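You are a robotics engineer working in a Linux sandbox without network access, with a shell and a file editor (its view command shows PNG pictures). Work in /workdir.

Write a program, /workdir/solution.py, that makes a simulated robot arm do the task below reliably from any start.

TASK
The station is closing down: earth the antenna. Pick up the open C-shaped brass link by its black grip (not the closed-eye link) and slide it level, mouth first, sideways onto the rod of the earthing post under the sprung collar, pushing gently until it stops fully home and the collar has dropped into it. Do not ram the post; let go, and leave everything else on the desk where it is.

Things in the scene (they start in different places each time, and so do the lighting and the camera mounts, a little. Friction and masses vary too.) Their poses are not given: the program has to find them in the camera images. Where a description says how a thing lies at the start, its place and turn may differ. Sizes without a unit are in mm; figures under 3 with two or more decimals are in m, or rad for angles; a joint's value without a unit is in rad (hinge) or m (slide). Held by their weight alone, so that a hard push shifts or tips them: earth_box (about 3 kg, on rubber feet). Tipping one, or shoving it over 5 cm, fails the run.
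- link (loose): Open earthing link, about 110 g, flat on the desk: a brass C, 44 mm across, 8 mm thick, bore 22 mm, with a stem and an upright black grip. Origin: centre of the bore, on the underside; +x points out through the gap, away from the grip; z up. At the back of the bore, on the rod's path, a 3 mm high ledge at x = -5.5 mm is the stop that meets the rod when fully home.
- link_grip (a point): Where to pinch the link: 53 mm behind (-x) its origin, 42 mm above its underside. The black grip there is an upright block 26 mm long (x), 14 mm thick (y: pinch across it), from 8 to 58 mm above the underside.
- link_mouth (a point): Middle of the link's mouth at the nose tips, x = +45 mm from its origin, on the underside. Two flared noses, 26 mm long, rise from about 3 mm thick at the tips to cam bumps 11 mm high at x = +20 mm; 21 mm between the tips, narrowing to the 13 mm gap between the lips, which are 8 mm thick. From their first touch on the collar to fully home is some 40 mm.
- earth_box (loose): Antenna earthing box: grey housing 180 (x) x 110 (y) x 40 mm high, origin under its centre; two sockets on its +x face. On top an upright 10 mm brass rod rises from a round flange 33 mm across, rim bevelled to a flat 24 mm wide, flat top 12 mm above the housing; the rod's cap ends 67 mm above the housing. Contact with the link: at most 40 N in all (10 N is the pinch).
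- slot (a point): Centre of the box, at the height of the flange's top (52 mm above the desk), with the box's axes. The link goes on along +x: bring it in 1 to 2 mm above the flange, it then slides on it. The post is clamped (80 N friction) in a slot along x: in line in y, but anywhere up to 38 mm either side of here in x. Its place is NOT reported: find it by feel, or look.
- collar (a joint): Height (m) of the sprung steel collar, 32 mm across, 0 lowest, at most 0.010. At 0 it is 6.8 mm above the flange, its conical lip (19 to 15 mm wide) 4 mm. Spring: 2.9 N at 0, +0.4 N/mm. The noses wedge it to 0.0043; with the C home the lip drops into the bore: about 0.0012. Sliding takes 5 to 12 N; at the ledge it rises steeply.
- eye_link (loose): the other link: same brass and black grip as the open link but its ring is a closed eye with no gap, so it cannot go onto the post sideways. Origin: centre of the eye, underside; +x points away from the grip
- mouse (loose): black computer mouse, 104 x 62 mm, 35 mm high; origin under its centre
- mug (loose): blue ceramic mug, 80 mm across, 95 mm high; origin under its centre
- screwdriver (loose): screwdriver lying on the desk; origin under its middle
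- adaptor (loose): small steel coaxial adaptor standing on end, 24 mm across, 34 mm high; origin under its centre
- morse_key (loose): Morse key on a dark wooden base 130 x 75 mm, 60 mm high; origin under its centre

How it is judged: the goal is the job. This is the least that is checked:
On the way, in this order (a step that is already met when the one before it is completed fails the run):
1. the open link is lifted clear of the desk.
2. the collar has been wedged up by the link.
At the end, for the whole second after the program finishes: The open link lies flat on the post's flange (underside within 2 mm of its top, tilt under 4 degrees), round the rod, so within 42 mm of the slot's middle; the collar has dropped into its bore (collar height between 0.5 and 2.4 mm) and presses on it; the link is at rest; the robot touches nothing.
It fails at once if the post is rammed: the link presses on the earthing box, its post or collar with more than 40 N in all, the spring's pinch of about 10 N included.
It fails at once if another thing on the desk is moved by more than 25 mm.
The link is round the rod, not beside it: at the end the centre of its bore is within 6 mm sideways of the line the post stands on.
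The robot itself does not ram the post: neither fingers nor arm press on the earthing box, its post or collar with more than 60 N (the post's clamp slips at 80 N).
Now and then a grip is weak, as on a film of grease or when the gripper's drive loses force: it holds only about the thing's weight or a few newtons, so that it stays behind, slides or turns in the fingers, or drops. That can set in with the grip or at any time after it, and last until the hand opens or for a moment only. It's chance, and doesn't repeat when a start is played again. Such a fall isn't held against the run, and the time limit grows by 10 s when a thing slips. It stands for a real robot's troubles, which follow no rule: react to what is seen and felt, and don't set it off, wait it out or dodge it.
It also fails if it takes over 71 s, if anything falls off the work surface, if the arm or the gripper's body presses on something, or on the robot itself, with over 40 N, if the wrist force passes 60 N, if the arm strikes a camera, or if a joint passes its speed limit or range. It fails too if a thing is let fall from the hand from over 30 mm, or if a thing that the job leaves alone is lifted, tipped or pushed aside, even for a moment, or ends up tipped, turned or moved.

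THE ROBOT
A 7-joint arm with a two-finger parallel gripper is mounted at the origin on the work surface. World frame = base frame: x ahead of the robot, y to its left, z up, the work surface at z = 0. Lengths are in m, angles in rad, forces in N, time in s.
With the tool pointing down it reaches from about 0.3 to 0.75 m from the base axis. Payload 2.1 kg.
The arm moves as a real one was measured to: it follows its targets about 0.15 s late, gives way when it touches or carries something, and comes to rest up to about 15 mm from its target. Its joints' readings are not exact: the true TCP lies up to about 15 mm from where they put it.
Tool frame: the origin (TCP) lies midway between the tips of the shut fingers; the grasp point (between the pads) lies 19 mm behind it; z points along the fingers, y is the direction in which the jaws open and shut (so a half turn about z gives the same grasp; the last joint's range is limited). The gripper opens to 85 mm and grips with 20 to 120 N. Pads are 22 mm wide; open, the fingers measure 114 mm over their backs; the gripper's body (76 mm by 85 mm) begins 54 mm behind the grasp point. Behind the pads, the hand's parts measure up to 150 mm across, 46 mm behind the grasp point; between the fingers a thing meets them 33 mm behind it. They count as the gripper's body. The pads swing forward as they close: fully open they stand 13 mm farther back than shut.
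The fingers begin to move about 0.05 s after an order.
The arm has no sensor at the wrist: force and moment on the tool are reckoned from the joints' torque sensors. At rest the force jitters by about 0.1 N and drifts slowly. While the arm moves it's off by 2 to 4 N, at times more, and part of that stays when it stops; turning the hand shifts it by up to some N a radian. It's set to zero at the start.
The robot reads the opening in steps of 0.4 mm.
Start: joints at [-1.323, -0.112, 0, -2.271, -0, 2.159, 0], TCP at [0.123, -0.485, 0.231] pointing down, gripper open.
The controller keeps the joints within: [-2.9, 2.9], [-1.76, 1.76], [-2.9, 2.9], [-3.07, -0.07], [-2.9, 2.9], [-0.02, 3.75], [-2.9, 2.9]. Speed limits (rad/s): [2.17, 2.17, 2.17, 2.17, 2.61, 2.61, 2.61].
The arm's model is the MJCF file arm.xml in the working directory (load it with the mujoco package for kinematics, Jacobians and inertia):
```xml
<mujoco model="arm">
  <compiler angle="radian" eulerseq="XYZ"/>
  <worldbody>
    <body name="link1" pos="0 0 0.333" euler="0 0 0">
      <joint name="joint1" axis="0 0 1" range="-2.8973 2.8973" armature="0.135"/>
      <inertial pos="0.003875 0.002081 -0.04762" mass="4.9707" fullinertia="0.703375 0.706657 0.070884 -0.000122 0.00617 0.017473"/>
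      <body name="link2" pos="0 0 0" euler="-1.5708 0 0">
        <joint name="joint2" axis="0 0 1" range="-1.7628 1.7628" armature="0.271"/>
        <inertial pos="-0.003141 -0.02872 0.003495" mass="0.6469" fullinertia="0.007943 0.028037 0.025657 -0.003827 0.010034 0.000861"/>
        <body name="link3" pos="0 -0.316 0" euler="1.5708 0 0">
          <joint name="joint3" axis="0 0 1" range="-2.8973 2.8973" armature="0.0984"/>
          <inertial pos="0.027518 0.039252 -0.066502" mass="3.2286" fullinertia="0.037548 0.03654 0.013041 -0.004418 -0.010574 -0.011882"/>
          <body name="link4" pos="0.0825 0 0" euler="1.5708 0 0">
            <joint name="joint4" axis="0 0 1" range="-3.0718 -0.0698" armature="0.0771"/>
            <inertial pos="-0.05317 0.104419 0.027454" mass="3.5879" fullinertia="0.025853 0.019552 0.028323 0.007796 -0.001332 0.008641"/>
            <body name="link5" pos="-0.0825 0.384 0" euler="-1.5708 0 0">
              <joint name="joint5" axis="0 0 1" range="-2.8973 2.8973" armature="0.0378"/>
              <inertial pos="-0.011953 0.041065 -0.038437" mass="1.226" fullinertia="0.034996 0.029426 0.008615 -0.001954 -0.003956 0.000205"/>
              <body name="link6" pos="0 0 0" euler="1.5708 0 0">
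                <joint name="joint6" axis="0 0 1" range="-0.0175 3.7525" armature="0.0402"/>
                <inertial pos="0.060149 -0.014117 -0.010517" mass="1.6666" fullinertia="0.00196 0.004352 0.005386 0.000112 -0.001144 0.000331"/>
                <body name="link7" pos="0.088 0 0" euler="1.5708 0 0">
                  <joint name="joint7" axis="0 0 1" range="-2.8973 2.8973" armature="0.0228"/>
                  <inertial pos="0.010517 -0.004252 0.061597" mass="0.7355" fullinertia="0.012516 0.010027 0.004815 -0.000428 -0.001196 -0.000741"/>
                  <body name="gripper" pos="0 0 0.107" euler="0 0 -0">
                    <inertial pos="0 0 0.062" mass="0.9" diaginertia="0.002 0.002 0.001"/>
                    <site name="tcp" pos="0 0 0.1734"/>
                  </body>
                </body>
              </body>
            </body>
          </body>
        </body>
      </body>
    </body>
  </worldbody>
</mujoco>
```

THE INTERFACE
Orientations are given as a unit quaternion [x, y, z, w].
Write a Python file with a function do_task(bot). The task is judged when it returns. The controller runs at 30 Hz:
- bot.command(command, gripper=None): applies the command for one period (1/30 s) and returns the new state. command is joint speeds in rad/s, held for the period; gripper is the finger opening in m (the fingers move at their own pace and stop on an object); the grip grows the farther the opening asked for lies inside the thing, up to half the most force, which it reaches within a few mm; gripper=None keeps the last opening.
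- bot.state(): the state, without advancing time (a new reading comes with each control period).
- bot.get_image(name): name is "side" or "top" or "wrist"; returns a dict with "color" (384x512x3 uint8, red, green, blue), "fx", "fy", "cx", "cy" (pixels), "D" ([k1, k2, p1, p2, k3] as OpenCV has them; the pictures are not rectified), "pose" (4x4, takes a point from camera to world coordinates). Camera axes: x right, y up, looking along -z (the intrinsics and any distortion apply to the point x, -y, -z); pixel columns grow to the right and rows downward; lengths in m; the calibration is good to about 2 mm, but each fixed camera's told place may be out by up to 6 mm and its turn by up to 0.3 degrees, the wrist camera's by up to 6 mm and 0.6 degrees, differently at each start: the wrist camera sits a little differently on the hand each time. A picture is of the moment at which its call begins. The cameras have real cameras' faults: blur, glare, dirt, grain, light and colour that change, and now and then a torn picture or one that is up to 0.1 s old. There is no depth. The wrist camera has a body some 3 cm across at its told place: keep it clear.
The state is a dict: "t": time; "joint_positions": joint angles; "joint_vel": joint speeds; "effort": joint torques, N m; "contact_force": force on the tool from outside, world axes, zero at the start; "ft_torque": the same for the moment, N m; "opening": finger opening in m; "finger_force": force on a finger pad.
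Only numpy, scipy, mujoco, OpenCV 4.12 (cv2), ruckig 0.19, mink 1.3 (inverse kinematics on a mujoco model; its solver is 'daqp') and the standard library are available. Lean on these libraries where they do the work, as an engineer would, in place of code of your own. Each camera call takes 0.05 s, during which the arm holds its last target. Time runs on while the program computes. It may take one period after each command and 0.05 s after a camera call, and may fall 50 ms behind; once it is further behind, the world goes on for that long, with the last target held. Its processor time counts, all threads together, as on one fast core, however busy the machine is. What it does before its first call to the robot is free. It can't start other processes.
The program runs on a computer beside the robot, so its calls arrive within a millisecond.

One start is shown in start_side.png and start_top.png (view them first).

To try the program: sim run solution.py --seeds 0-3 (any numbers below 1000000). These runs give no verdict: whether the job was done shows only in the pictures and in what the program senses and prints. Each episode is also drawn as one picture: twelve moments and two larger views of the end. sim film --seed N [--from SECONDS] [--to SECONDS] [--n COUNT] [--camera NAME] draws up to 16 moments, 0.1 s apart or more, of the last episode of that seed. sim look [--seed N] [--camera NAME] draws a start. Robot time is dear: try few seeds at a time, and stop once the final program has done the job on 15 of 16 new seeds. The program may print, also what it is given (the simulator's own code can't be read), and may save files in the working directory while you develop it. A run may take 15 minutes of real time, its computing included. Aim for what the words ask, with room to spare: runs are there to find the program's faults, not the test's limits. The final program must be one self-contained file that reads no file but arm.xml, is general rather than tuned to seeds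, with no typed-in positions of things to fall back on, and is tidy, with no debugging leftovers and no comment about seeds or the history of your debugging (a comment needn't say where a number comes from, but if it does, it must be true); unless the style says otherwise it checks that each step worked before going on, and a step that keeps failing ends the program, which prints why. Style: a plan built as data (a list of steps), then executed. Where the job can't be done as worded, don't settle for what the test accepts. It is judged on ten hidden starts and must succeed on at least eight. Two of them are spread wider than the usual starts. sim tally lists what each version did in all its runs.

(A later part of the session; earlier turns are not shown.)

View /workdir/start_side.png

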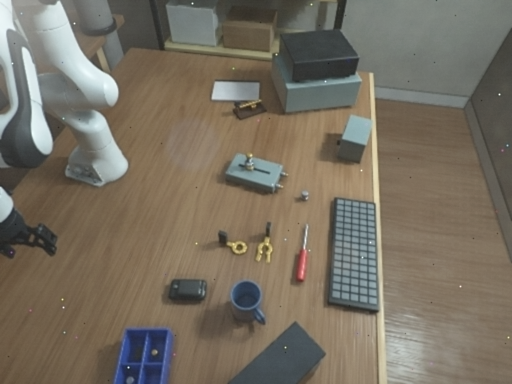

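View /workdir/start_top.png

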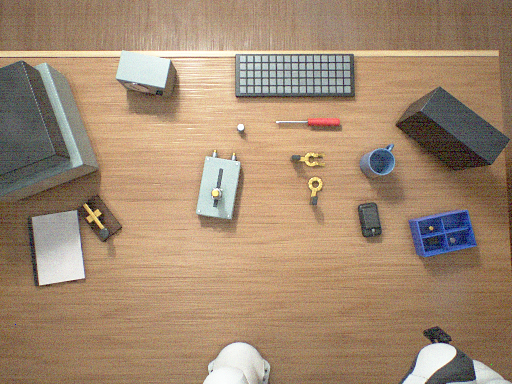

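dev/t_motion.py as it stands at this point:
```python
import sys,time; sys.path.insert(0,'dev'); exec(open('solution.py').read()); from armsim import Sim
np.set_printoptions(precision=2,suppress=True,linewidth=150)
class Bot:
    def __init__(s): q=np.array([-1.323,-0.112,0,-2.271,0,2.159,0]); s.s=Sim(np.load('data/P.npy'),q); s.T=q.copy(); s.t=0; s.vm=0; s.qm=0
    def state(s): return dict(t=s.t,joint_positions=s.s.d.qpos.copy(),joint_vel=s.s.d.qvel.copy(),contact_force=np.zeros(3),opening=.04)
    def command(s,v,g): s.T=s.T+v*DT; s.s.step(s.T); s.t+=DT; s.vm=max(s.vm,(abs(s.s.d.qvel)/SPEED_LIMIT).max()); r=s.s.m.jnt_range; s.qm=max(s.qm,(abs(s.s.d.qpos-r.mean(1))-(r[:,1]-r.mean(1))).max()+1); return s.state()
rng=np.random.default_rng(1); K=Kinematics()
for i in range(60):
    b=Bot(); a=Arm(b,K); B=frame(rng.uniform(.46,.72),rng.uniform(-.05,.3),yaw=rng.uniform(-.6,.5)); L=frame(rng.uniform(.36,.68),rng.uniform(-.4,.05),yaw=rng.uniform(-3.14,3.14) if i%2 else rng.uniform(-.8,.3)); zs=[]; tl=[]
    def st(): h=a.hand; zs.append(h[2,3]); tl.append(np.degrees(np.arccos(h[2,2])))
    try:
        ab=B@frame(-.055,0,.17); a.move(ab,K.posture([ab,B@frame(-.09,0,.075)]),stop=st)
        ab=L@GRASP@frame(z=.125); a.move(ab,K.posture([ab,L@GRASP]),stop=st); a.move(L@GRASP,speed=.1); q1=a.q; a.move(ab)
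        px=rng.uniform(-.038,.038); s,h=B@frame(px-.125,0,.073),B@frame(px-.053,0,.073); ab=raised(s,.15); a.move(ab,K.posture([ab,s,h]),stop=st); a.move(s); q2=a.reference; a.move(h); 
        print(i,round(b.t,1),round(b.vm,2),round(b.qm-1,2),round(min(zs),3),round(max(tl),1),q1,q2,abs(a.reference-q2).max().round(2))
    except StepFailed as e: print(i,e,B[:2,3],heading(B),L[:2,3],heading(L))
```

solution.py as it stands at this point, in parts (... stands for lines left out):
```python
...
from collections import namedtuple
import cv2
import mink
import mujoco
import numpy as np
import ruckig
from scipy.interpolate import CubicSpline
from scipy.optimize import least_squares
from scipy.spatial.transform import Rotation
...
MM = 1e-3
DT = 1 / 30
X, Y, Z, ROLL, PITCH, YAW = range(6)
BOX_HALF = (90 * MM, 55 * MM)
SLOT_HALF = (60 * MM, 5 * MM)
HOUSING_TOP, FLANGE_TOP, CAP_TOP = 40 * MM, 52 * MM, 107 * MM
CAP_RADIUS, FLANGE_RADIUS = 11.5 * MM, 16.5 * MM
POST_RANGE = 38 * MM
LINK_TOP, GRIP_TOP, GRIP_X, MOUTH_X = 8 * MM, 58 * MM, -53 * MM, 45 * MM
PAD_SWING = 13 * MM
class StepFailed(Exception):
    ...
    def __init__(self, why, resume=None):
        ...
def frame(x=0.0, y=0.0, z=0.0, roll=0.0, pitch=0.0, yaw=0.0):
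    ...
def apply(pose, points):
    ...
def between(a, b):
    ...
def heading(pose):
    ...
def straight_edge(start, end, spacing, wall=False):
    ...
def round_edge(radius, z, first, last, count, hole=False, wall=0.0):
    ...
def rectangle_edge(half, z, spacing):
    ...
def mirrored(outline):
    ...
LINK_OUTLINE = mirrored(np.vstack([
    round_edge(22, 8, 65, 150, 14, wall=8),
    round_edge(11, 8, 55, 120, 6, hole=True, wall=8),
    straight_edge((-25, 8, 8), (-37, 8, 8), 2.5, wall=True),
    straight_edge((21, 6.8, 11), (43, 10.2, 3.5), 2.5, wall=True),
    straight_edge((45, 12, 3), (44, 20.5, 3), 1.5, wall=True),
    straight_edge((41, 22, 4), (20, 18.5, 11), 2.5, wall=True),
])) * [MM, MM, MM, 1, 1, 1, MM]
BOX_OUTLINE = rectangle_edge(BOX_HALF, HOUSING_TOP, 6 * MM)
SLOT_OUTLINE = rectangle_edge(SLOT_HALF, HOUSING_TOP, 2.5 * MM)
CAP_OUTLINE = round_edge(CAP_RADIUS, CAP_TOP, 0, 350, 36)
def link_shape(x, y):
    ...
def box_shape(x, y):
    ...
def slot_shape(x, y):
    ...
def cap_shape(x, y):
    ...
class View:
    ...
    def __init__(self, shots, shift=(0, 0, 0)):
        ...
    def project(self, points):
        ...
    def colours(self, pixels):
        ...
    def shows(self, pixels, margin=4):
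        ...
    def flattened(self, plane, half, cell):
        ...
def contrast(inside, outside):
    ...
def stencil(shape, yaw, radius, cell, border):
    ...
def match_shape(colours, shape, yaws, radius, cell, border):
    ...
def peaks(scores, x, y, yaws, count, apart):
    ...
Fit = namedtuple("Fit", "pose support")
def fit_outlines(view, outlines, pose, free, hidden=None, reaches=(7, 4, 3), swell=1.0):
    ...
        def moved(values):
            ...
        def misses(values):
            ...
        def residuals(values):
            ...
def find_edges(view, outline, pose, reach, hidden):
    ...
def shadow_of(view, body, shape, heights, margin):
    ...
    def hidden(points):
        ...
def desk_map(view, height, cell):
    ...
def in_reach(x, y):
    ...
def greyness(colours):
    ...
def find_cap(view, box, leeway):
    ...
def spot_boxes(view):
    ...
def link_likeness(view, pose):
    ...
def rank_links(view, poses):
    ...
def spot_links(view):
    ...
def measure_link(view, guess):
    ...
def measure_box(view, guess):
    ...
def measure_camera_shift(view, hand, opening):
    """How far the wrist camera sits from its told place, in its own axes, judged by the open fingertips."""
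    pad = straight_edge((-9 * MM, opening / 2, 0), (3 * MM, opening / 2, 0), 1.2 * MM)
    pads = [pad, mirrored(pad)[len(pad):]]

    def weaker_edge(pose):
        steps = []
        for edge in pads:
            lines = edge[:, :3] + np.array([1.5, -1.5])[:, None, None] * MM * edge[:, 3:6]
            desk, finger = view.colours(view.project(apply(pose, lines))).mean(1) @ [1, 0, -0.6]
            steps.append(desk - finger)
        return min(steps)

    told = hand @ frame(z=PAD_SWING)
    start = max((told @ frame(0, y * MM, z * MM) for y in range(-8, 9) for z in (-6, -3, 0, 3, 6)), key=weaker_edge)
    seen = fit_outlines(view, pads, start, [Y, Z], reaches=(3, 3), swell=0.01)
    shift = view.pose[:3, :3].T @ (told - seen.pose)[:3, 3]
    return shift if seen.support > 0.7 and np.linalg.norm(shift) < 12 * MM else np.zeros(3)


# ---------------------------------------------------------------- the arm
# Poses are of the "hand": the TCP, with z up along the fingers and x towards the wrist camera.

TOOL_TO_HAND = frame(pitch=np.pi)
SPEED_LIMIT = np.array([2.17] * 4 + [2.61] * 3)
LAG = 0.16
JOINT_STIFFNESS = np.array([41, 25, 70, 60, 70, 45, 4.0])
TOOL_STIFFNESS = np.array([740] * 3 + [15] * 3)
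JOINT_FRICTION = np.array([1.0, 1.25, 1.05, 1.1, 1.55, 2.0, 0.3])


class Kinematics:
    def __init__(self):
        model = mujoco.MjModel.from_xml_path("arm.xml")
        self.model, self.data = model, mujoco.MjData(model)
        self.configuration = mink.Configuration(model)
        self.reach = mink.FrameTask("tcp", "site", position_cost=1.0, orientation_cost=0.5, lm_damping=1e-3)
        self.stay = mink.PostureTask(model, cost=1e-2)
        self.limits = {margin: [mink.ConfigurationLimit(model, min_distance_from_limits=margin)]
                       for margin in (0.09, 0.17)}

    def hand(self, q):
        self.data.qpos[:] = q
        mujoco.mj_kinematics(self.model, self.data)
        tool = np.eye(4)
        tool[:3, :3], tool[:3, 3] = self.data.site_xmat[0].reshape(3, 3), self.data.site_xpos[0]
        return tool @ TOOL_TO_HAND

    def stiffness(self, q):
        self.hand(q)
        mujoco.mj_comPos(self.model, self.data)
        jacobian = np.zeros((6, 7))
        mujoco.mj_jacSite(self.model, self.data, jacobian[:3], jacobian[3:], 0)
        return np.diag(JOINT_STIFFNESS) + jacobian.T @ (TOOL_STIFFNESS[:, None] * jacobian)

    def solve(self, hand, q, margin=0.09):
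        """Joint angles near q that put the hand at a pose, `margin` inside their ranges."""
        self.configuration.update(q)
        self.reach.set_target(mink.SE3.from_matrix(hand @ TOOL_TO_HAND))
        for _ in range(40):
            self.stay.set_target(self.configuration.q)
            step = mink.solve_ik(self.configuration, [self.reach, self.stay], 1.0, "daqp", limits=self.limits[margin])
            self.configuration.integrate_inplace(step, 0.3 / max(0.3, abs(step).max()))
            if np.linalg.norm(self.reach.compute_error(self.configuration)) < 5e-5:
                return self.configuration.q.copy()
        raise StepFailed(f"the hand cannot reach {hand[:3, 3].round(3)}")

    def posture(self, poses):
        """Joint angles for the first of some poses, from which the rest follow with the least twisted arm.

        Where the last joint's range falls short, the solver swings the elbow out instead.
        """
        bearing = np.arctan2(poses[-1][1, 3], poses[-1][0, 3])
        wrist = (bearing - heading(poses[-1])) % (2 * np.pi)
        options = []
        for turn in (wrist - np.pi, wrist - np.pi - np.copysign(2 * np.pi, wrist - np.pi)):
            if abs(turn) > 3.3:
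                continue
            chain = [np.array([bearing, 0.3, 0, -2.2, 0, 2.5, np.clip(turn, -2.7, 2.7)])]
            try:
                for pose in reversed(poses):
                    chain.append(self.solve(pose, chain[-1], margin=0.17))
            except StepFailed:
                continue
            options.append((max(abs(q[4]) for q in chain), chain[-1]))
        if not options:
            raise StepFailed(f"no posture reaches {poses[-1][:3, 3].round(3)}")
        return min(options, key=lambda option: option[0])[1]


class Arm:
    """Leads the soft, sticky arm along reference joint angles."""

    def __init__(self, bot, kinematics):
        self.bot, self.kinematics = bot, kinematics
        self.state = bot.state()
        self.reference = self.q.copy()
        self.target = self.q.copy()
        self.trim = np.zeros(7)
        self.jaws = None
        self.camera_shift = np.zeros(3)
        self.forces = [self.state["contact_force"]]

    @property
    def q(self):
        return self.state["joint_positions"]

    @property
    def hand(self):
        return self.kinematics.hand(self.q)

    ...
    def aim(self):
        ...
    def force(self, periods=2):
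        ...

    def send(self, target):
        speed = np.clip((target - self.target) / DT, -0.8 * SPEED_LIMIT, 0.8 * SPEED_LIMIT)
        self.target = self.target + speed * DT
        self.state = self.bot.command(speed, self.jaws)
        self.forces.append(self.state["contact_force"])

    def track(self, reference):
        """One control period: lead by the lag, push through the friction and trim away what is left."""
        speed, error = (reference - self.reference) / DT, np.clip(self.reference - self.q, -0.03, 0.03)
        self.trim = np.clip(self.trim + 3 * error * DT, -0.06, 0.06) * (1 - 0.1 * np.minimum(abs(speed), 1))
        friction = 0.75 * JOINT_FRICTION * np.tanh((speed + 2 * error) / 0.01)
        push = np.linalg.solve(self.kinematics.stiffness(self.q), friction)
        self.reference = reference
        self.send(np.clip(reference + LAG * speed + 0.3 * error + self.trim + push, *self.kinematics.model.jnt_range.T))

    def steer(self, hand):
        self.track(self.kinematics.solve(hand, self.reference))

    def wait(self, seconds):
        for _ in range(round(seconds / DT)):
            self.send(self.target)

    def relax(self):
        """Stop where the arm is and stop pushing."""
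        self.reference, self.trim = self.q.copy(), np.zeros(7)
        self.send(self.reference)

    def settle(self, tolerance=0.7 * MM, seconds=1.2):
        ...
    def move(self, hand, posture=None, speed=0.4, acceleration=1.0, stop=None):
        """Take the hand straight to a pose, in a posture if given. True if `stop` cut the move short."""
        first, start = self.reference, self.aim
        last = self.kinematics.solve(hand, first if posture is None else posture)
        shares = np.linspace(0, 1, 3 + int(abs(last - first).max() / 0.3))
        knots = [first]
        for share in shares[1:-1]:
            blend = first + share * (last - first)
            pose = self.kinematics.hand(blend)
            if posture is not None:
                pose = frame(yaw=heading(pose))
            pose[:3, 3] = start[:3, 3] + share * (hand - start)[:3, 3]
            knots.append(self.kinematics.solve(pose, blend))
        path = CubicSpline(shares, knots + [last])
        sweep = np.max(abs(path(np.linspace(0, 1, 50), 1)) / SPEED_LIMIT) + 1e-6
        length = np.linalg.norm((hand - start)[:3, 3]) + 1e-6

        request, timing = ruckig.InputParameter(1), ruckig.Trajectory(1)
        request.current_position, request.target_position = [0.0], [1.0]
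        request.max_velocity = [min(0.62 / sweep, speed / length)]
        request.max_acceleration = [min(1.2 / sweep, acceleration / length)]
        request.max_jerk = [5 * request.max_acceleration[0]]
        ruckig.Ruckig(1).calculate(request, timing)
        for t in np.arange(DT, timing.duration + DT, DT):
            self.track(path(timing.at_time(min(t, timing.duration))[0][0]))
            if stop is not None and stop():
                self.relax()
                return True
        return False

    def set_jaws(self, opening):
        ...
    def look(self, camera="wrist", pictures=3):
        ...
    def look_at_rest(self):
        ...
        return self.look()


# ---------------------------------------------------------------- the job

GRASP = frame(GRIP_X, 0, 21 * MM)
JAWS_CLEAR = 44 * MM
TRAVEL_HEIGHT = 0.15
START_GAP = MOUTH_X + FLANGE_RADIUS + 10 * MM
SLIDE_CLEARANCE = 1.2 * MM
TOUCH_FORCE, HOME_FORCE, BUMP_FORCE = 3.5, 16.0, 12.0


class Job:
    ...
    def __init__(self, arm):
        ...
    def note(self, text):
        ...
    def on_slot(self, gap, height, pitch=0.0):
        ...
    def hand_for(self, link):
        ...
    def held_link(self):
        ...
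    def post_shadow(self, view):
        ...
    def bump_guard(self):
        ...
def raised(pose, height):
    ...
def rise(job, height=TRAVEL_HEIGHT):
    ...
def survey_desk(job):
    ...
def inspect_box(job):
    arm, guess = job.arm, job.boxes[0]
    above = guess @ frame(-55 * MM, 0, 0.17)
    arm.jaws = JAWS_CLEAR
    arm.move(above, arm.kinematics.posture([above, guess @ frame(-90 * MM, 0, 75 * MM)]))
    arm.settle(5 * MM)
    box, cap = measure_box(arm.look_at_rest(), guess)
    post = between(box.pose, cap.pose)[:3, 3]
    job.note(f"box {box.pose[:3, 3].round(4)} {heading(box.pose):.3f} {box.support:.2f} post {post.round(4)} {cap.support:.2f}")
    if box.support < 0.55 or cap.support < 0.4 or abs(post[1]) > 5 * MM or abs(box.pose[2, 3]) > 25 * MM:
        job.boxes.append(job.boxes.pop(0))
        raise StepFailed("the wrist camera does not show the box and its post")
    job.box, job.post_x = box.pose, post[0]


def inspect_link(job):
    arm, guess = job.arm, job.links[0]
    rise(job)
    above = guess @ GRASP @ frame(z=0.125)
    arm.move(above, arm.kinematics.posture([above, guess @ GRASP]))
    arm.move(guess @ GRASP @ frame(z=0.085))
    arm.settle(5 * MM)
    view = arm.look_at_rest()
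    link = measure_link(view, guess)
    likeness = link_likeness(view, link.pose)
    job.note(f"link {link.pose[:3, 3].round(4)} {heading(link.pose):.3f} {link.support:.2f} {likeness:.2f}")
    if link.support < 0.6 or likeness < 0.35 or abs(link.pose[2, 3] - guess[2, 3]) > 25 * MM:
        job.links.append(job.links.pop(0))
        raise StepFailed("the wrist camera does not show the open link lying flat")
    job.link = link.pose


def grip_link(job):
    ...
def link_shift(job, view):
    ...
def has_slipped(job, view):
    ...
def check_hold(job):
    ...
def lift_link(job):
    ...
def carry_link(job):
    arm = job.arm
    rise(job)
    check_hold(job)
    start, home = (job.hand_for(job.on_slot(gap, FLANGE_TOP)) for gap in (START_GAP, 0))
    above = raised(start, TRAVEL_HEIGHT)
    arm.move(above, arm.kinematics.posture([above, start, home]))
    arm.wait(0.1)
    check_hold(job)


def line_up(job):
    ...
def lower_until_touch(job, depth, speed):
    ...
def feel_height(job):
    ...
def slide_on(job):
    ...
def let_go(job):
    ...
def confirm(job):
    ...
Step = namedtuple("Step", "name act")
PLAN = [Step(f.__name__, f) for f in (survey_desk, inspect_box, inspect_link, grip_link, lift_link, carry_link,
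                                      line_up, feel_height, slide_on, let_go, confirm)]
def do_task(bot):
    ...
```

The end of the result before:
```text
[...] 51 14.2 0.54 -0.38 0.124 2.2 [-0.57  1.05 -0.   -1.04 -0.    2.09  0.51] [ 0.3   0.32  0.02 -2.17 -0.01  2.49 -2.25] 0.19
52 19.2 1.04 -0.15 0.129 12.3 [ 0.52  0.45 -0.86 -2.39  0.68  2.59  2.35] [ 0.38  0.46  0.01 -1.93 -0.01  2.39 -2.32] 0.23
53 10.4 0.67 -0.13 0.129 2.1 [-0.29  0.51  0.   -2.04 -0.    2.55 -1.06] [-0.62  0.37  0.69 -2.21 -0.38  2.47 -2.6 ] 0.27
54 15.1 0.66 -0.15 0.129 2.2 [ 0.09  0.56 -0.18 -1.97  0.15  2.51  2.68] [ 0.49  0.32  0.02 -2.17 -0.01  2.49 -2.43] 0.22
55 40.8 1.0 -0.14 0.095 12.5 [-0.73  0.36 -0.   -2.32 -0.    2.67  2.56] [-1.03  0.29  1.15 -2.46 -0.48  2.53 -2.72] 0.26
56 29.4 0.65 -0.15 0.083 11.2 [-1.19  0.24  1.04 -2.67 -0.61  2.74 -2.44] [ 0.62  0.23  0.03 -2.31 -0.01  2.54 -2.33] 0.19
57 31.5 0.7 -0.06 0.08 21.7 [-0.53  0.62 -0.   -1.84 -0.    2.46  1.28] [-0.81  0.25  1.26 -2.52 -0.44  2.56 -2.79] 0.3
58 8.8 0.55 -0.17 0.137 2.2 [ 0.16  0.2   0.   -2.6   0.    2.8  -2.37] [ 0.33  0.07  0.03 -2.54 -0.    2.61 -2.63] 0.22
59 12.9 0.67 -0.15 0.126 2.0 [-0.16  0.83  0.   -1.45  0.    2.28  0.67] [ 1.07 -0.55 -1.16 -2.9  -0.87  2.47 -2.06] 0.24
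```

```bash
cd /workdir; python - <<'E'
p='dev/part_motion.py'; s=open(p).read()
s=s.replace("LAG = 0.16\n","LAG_PERIODS = 5\n")
s=s.replace('''        self.limits = {margin''','''        self.upright = mink.FrameTask("tcp", "site", position_cost=[0, 0, 1], orientation_cost=[0.3, 0.3, 0])
        self.near = mink.PostureTask(model, cost=0.08)
        self.limits = {margin''')
a=s.index("    def posture("); b=s.index("class Arm")
s=s[:a]+'''    def level(self, q, height):
        """Joint angles close to q with the hand nearly upright and nearly at a height."""
        hand = self.hand(q)
        self.configuration.update(q)
        self.near.set_target(q)
        self.upright.set_target(mink.SE3.from_matrix(frame(*hand[:2, 3], height, yaw=heading(hand)) @ TOOL_TO_HAND))
        for _ in range(3):
            step = mink.solve_ik(self.configuration, [self.upright, self.near], 1.0, "daqp", limits=self.limits[0.09])
            self.configuration.integrate_inplace(step, 1.0)
        return self.configuration.q.copy()

    def posture(self, poses, now):
        """Joint angles for the first of some poses, from which the rest follow with little joint motion.

        Where the last joint's range falls short, the elbow has to swing out to make up for it.
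        """
        bearing = np.arctan2(poses[-1][1, 3], poses[-1][0, 3])
        turn = (bearing - heading(poses[-1])) % (2 * np.pi) - np.pi
        seeds = [(0.0, turn)]
        if abs(turn) > 2.5:
            seeds += [(-side * swing, side * 2.6) for side in (1, -1) for swing in (0.6, 1.1, 1.6)]
        options = []
        for swing, wrist in seeds:
            chain = [np.array([bearing - swing, 0.4, swing, -2.2, -0.5 * swing, 2.5, np.clip(wrist, -2.7, 2.7)])]
            try:
                for pose in reversed(poses):
                    chain.append(self.solve(pose, chain[-1], margin=0.17))
            except StepFailed:
                continue
            chain = np.array(chain[1:])
            cost = abs(chain[:, 4]).max() + 2 * np.ptp(chain, axis=0).max() + 0.05 * abs(chain[-1] - now).max()
            options.append((cost, chain[-1]))
        if not options:
            raise StepFailed(f"no posture reaches {poses[-1][:3, 3].round(3)}")
        return min(options, key=lambda option: option[0])[1]


'''+s[b:]
s=s.replace('''        self.reference = self.q.copy()
        self.target''','''        self.references = [self.q.copy()] * LAG_PERIODS
        self.target''')
s=s.replace('''    @property
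    def hand(self):''','''    @property
    def reference(self):
        return self.references[-1]

    @property
    def hand(self):''')
a=s.index("    def track("); b=s.index("    def steer")
s=s[:a]+'''    def track(self, reference):
        """One control period: push through the friction and trim away what the arm's lag does not explain."""
        error = np.clip(self.references[0] - self.q, -0.03, 0.03)
        self.references = self.references[1:] + [reference]
        speed = (self.references[-1] - self.references[-3]) / (2 * DT)
        self.trim = np.clip(self.trim + 3 * error * DT, -0.06, 0.06) * (1 - 0.3 * min(abs(speed).max(), 1))
        friction = 0.75 * JOINT_FRICTION * np.tanh((speed + 2 * error) / 0.01)
        push = np.linalg.solve(self.kinematics.stiffness(self.q), friction)
        self.send(np.clip(reference + 0.3 * error + self.trim + push, *self.kinematics.model.jnt_range.T))

'''+s[b:]
s=s.replace("self.reference, self.trim = self.q.copy(), np.zeros(7)","self.references, self.trim = [self.q.copy()] * LAG_PERIODS, np.zeros(7)")
a=s.index("    def move("); b=s.index("        path = CubicSpline")
s=s[:a]+'''    def travel(self, poses):
        """Swing over to the first of some poses, in a posture that suits them all."""
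        first, last = self.reference, self.kinematics.posture(poses, self.reference)
        heights = np.linspace(self.aim[2, 3], poses[0][2, 3], 6)
        knots = [self.kinematics.level(q, height) for q, height in zip(np.linspace(first, last, 6), heights)]
        self.follow([first, *knots[1:-1], last], speed=0.6, acceleration=1.2)

    def move(self, hand, speed=0.3, acceleration=0.8, stop=None):
        """Take the hand a short, straight way to a pose. True if `stop` cut the move short."""
        start, knots = self.aim, [self.reference]
        turn = Rotation.from_matrix(hand[:3, :3] @ start[:3, :3].T).as_rotvec()
        for share in (0.25, 0.5, 0.75, 1.0):
            pose = start + share * (hand - start)
            pose[:3, :3] = Rotation.from_rotvec(share * turn).as_matrix() @ start[:3, :3]
            knots.append(self.kinematics.solve(pose, knots[-1]))
        return self.follow(knots, speed, acceleration, stop)

    def follow(self, knots, speed, acceleration, stop=None):
        """Run along a spline through joint angles, within the hand's and the joints' speeds."""
        path = CubicSpline(np.linspace(0, 1, len(knots)), knots)
        sweep = np.max(abs(path(np.linspace(0, 1, 50), 1)) / SPEED_LIMIT) + 1e-6
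        length = np.linalg.norm((self.kinematics.hand(knots[-1]) - self.aim)[:3, 3]) + 1e-6
'''+s[s.index("\n        request, timing"):]
s=s.replace("np.arange(DT, timing.duration + DT, DT)","np.arange(DT, timing.duration + LAG_PERIODS * DT, DT)")
open(p,'w').write(s)
p='dev/part_task.py'; s=open(p).read()
s=s.replace("arm.move(above, arm.kinematics.posture([above, guess @ frame(-90 * MM, 0, 75 * MM)]))","arm.travel([above, guess @ frame(-90 * MM, 0, 75 * MM)])")
s=s.replace("""    above = guess @ GRASP @ frame(z=0.125)
    arm.move(above, arm.kinematics.posture([above, guess @ GRASP]))""","    arm.travel([raised(guess @ GRASP, TRAVEL_HEIGHT), guess @ GRASP])")
s=s.replace("""    above = raised(start, TRAVEL_HEIGHT)
    arm.move(above, arm.kinematics.posture([above, start, home]))""","    arm.travel([raised(start, TRAVEL_HEIGHT), start, home])").replace("TRAVEL_HEIGHT = 0.15","TRAVEL_HEIGHT = 0.165")
open(p,'w').write(s)
p='dev/t_motion.py'; s=open(p).read()
s=s.replace("a.move(ab,K.posture([ab,B@frame(-.09,0,.075)]),stop=st)","tr([ab,B@frame(-.09,0,.075)])").replace("a.move(ab,K.posture([ab,L@GRASP]),stop=st)","tr([ab,L@GRASP])").replace("a.move(ab,K.posture([ab,s,h]),stop=st)","tr([ab,s,h])").replace("z=.125","z=.144").replace("raised(s,.15)","raised(s,.165)")
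s=s.replace("    try:\n","    def tr(p): b.cb=st; a.travel(p); b.cb=None\n    try:\n").replace("s.t+=DT;","s.t+=DT; s.cb and s.cb();")
open(p,'w').write(s)
E
cat > dev/build.sh <<'E'
cat dev/part_vision.py dev/part_motion.py dev/part_task.py > solution.py; cat solution.py dev/rec_tail.py > dev/rec.py
E
sh dev/build.sh; python dev/t_motion.py
```

```text
0 15.3 0.62 -0.15 0.16 0.8 [ 0.34  0.89 -0.83 -1.72  0.8   2.23  2.64] [ 0.56  0.4   0.02 -2.04 -0.01  2.44 -2.12] 0.17
1 10.2 0.61 -0.61 0.158 1.0 [-0.19  0.48  0.   -2.08 -0.    2.56 -2.26] [ 0.36  0.21  0.03 -2.33 -0.01  2.54 -2.17] 0.16
2 12.7 0.64 -0.15 0.151 5.0 [-1.64  0.71  1.04 -2.23 -0.95  2.38 -2.57] [ 0.3   0.1   0.04 -2.5  -0.01  2.6  -2.35] 0.18
3 15.0 0.63 -0.15 0.158 2.9 [-0.09  0.56 -0.05 -1.93  0.04  2.49  2.72] [-1.54  1.01  1.58 -2.58 -1.24  2.04 -2.66] 0.26
4 15.9 0.62 -0.15 0.162 0.7 [-0.39  0.04  0.05 -2.83 -0.    2.86  2.74] [ 0.62  0.13  0.03 -2.45 -0.01  2.58 -2.45] 0.2
5 12.0 0.66 -0.16 0.158 3.6 [-0.72  0.58  0.   -1.91  0.    2.48  1.53] [ 0.84  0.67 -0.97 -1.98  0.73  2.26  2.64] 0.31
6 14.9 0.64 -0.15 0.145 5.3 [ 0.6   0.49 -0.88 -2.35  0.72  2.55  2.26] [-1.51  1.07  1.51 -2.39 -1.26  1.97 -2.67] 0.23
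7 11.7 0.62 -0.15 0.152 3.7 [ 0.03  0.19 -0.   -2.59 -0.    2.77 -1.18] [-0.82  0.59  1.11 -2.2  -0.76  2.33 -2.62] 0.28
8 13.9 0.63 -0.15 0.161 2.6 [-1.22  0.49  0.71 -2.25 -0.57  2.56 -2.42] [-0.57  0.76  1.02 -1.93 -0.81  2.2  -2.65] 0.32
9 13.4 0.61 -0.42 0.159 0.9 [-0.35  0.25 -0.   -2.48  0.    2.73  0.88] [ 0.43  0.46  0.01 -1.94 -0.01  2.4  -2.4 ] 0.25
10 15.8 0.62 -0.16 0.158 4.1 [-0.21  0.24  0.   -2.5  -0.    2.74 -2.58] [-1.54  0.6   1.6  -2.65 -0.94  2.37 -2.67] 0.34
11 12.3 0.67 -0.16 0.158 3.5 [-0.54  0.68  0.   -1.72 -0.    2.4   0.92] [ 1.23  0.64 -0.96 -2.02  0.71  2.29  2.63] 0.31
12 13.8 0.62 -0.17 0.161 2.7 [ 0.66  0.33 -1.06 -2.61  0.71  2.68  2.56] [ 0.02  0.34 -0.12 -2.13  0.07  2.47  2.68] 0.27
13 10.7 0.61 -0.47 0.158 1.1 [-0.35  0.34  0.   -2.34 -0.    2.67 -1.01] [ 0.3   0.02  0.06 -2.6  -0.    2.63 -2.19] 0.15
14 12.3 0.61 -0.1 0.162 3.1 [-1.09  0.38  0.98 -2.53 -0.7   2.64 -2.55] [-0.76  0.39  1.12 -2.38 -0.58  2.47 -2.45] 0.26
15 10.8 0.61 -0.43 0.158 1.8 [-0.34  0.81 -0.   -1.48  0.    2.29 -1.95] [ 0.41  0.05  0.05 -2.57 -0.    2.62 -2.29] 0.17
16 14.5 0.63 -0.13 0.134 6.0 [-2.    0.63  1.29 -2.59 -1.1   2.46 -2.59] [ 1.96  0.89 -1.48 -2.43  1.14  2.13  2.66] 0.25
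17 12.2 0.63 -0.17 0.161 2.4 [ 0.46  0.72 -0.87 -2.03  0.8   2.37  2.57] [ 1.56  0.32 -1.26 -2.49  0.54  2.52  2.68] 0.27
18 16.9 0.62 -0.09 0.159 0.7 [-0.65  0.26  0.09 -2.47 -0.06  2.72  2.8 ] [ 0.26 -0.06 -0.15 -2.71 -0.02  2.65 -2.73] 0.22
19 15.2 0.62 -0.16 0.158 0.9 [-0.07  0.37  0.   -2.28 -0.    2.65  1.89] [-0.56  0.57  0.94 -2.09 -0.65  2.34 -2.6 ] 0.29
20 15.6 0.61 -0.27 0.161 0.7 [-0.46  0.09 -0.   -2.75 -0.    2.83  2.62] [ 0.4  -0.1   0.06 -2.76  0.01  2.66 -2.33] 0.17
21 10.5 0.61 -0.42 0.159 0.9 [-0.25  0.69 -0.   -1.7  -0.    2.39 -2.1 ] [ 0.28  0.39  0.01 -2.04 -0.01  2.44 -2.4 ] 0.23
22 14.9 0.61 -0.48 0.158 0.5 [-0.61  0.36 -0.   -2.3   0.    2.65  2.41] [ 0.55  0.05  0.05 -2.57 -0.01  2.62 -2.13] 0.14
23 11.3 0.66 -0.16 0.161 2.3 [-1.31  0.58  0.83 -2.22 -0.71  2.5  -2.45] [-0.5   0.72  0.85 -1.82 -0.67  2.22 -2.66] 0.35
24 17.2 0.63 -0.09 0.158 2.3 [ 1.13  0.6  -1.21 -2.52  1.03  2.47  2.6 ] [ 0.92  0.09 -0.31 -2.52  0.05  2.6  -2.81] 0.41
25 13.1 0.63 -0.17 0.159 2.2 [-0.45  0.91  0.   -1.3  -0.    2.21  1.13] [ 1.28  0.36 -1.3  -2.49  0.61  2.5   2.69] 0.28
26 10.0 0.62 -0.4 0.158 2.1 [ 0.18  0.14  0.   -2.66  0.    2.8  -2.45] [ 0.6   0.26  0.03 -2.27 -0.02  2.52 -1.91] 0.13
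27 12.6 0.62 -0.15 0.158 0.5 [-0.09  0.36  0.   -2.29 -0.    2.65 -0.26] [-0.31  0.34  0.73 -2.26 -0.37  2.48 -2.55] 0.26
28 14.8 0.62 -0.16 0.155 4.2 [-1.58  0.3   1.13 -2.67 -0.7   2.71 -2.58] [ 0.3   0.15  0.03 -2.43 -0.01  2.58 -2.34] 0.19
29 14.0 0.61 -0.16 0.159 0.8 [-0.52  0.63  0.   -1.82 -0.    2.44  0.85] [-0.58  0.43  1.   -2.28 -0.57  2.44 -2.51] 0.27
30 15.7 0.62 -0.18 0.161 1.4 [ 0.54  0.67 -0.81 -2.07  0.73  2.42  2.52] [ 0.69  0.    0.05 -2.63 -0.    2.63 -2.4 ] 0.18
31 12.9 0.64 -0.15 0.156 5.7 [ 0.17  0.2  -0.   -2.57  0.    2.77 -0.81] [ 2.07  1.25 -1.58 -2.52  1.37  1.82  2.68] 0.24
32 13.4 0.63 -0.15 0.152 6.1 [-1.99  0.78  1.16 -2.3  -1.08  2.32 -2.59] [ 0.55  0.01  0.06 -2.63 -0.    2.63 -2.24] 0.16
33 11.8 0.62 -0.19 0.159 1.2 [-0.14  0.62  0.   -1.83  0.    2.45  1.92] [ 1.16  0.39 -1.01 -2.32  0.54  2.46  2.43] 0.26
34 16.0 0.61 -0.18 0.158 0.5 [-0.69  0.4  -0.   -2.22  0.    2.62  2.59] [ 0.03  0.35  0.01 -2.12 -0.01  2.47 -2.63] 0.26
35 15.0 0.61 -0.36 0.158 0.7 [-0.24  0.45 -0.   -2.13  0.    2.58  2.23] [ 0.26 -0.05  0.06 -2.7   0.01  2.65 -2.34] 0.17
36 12.6 0.65 -0.17 0.154 3.8 [-1.59  0.72  0.92 -2.09 -0.84  2.37 -2.56] [ 0.48  0.18  0.03 -2.38 -0.01  2.56 -2.19] 0.16
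37 13.7 0.62 -0.15 0.159 2.6 [-0.74  0.64  0.   -1.8  -0.    2.43  0.36] [-1.5   0.75  1.54 -2.56 -1.06  2.25 -2.65] 0.28
38 14.1 0.63 -0.16 0.162 7.0 [ 0.22  0.55 -0.83 -2.25  0.7   2.51  2.38] [ 2.23  1.21 -1.57 -2.5   1.35  1.85  2.68] 0.24
39 11.1 0.61 -0.44 0.159 0.9 [-0.12  0.77 -0.   -1.57  0.    2.33 -0.85] [ 0.28  0.35  0.02 -2.11 -0.01  2.47 -2.32] 0.21
40 14.6 0.63 -0.15 0.159 1.8 [-0.66  0.6   0.   -1.87  0.    2.47  2.39] [-1.46  0.66  1.37 -2.4  -0.93  2.3  -2.65] 0.26
41 11.6 0.62 -0.15 0.158 1.1 [-0.67  0.49 -0.   -2.07 -0.    2.55 -1.08] [-0.45  0.66  0.8  -1.86 -0.61  2.26 -2.65] 0.34
42 12.1 0.66 -0.16 0.156 3.1 [-1.23  0.84  0.78 -1.75 -0.75  2.27 -2.64] [ 0.55  0.35  0.02 -2.11 -0.01  2.46 -2.35] 0.22
43 12.8 0.64 -0.15 0.158 5.3 [-0.27  0.44  0.   -2.15 -0.    2.59 -0.06] [ 1.74  1.24 -1.52 -2.29  1.35  1.82  2.68] 0.24
44 12.0 0.61 -0.16 0.164 1.6 [-1.14  0.5   0.88 -2.34 -0.72  2.55 -2.3 ] [-0.98  0.49  0.97 -2.2  -0.61  2.4  -2.56] 0.28
45 11.4 0.61 -0.15 0.158 1.1 [-0.69  0.32 -0.   -2.36  0.    2.68 -2.02] [-0.34  0.44  0.65 -2.1  -0.41  2.42 -2.61] 0.29
46 11.7 0.62 -0.16 0.157 3.4 [-0.22  0.01 -0.   -2.88 -0.    2.88 -2.61] [-0.97  0.53  0.95 -2.15 -0.63  2.37 -2.55] 0.29
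47 13.3 0.62 -0.19 0.159 2.4 [-0.36  0.62 -0.   -1.82 -0.    2.45 -2.14] [-1.81  0.38  1.79 -2.74 -0.7   2.53 -2.57] 0.51
48 11.2 0.63 -0.17 0.158 1.3 [-0.44  0.64 -0.07 -1.8   0.06  2.43  2.72] [ 0.8   0.32 -0.88 -2.33  0.42  2.5   2.47] 0.25
49 13.4 0.63 -0.15 0.158 3.2 [-0.19  0.37 -0.   -2.27 -0.    2.64 -1.53] [ 1.88  0.95 -1.53 -2.5   1.2   2.08  2.66] 0.25
50 16.7 0.62 -0.17 0.162 0.7 [ 0.28  0.52 -0.87 -2.31  0.72  2.54  2.27] [ 0.57  0.13  0.03 -2.46 -0.01  2.59 -2.5 ] 0.21
51 12.6 0.61 -0.54 0.158 1.0 [-0.58  1.05 -0.   -1.04  0.    2.09  0.51] [ 0.3   0.32  0.02 -2.17 -0.01  2.49 -2.25] 0.19
52 12.7 0.64 -0.17 0.149 7.5 [-1.78  1.09  1.33 -2.31 -1.33  2.06 -2.63] [ 0.38  0.46  0.01 -1.93 -0.01  2.39 -2.32] 0.23
53 11.5 0.61 -0.15 0.158 0.6 [-0.29  0.5  -0.   -2.04 -0.    2.54 -1.06] [-0.68  0.39  0.75 -2.21 -0.42  2.45 -2.57] 0.27
54 15.8 0.61 -0.15 0.159 0.4 [ 0.11  0.55 -0.2  -1.97  0.17  2.5   2.68] [ 0.49  0.32  0.02 -2.17 -0.01  2.49 -2.43] 0.22
55 14.8 0.62 -0.16 0.158 2.5 [-0.73  0.34  0.   -2.32 -0.    2.66  2.56] [ 1.54  0.54 -1.33 -2.42  0.81  2.39  2.66] 0.26
56 15.9 0.62 -0.14 0.159 2.1 [ 1.46  0.71 -1.33 -2.6   1.18  2.39  2.58] [ 0.62  0.23  0.03 -2.31 -0.01  2.54 -2.33] 0.19
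57 14.5 0.62 -0.15 0.158 1.5 [-0.53  0.61 -0.   -1.85 -0.    2.46  1.29] [ 1.91  0.39 -1.35 -2.5   0.66  2.49  2.71] 0.3
58 9.7 0.61 -0.19 0.159 1.6 [ 0.16  0.18  0.   -2.61  0.    2.78 -2.37] [ 0.33  0.07  0.03 -2.54 -0.    2.61 -2.63] 0.22
59 13.6 0.62 -0.15 0.159 2.9 [-0.16  0.83 -0.   -1.45  0.    2.28  0.68] [-2.05  0.56  1.96 -2.9  -0.89  2.45 -2.04] 0.25
```

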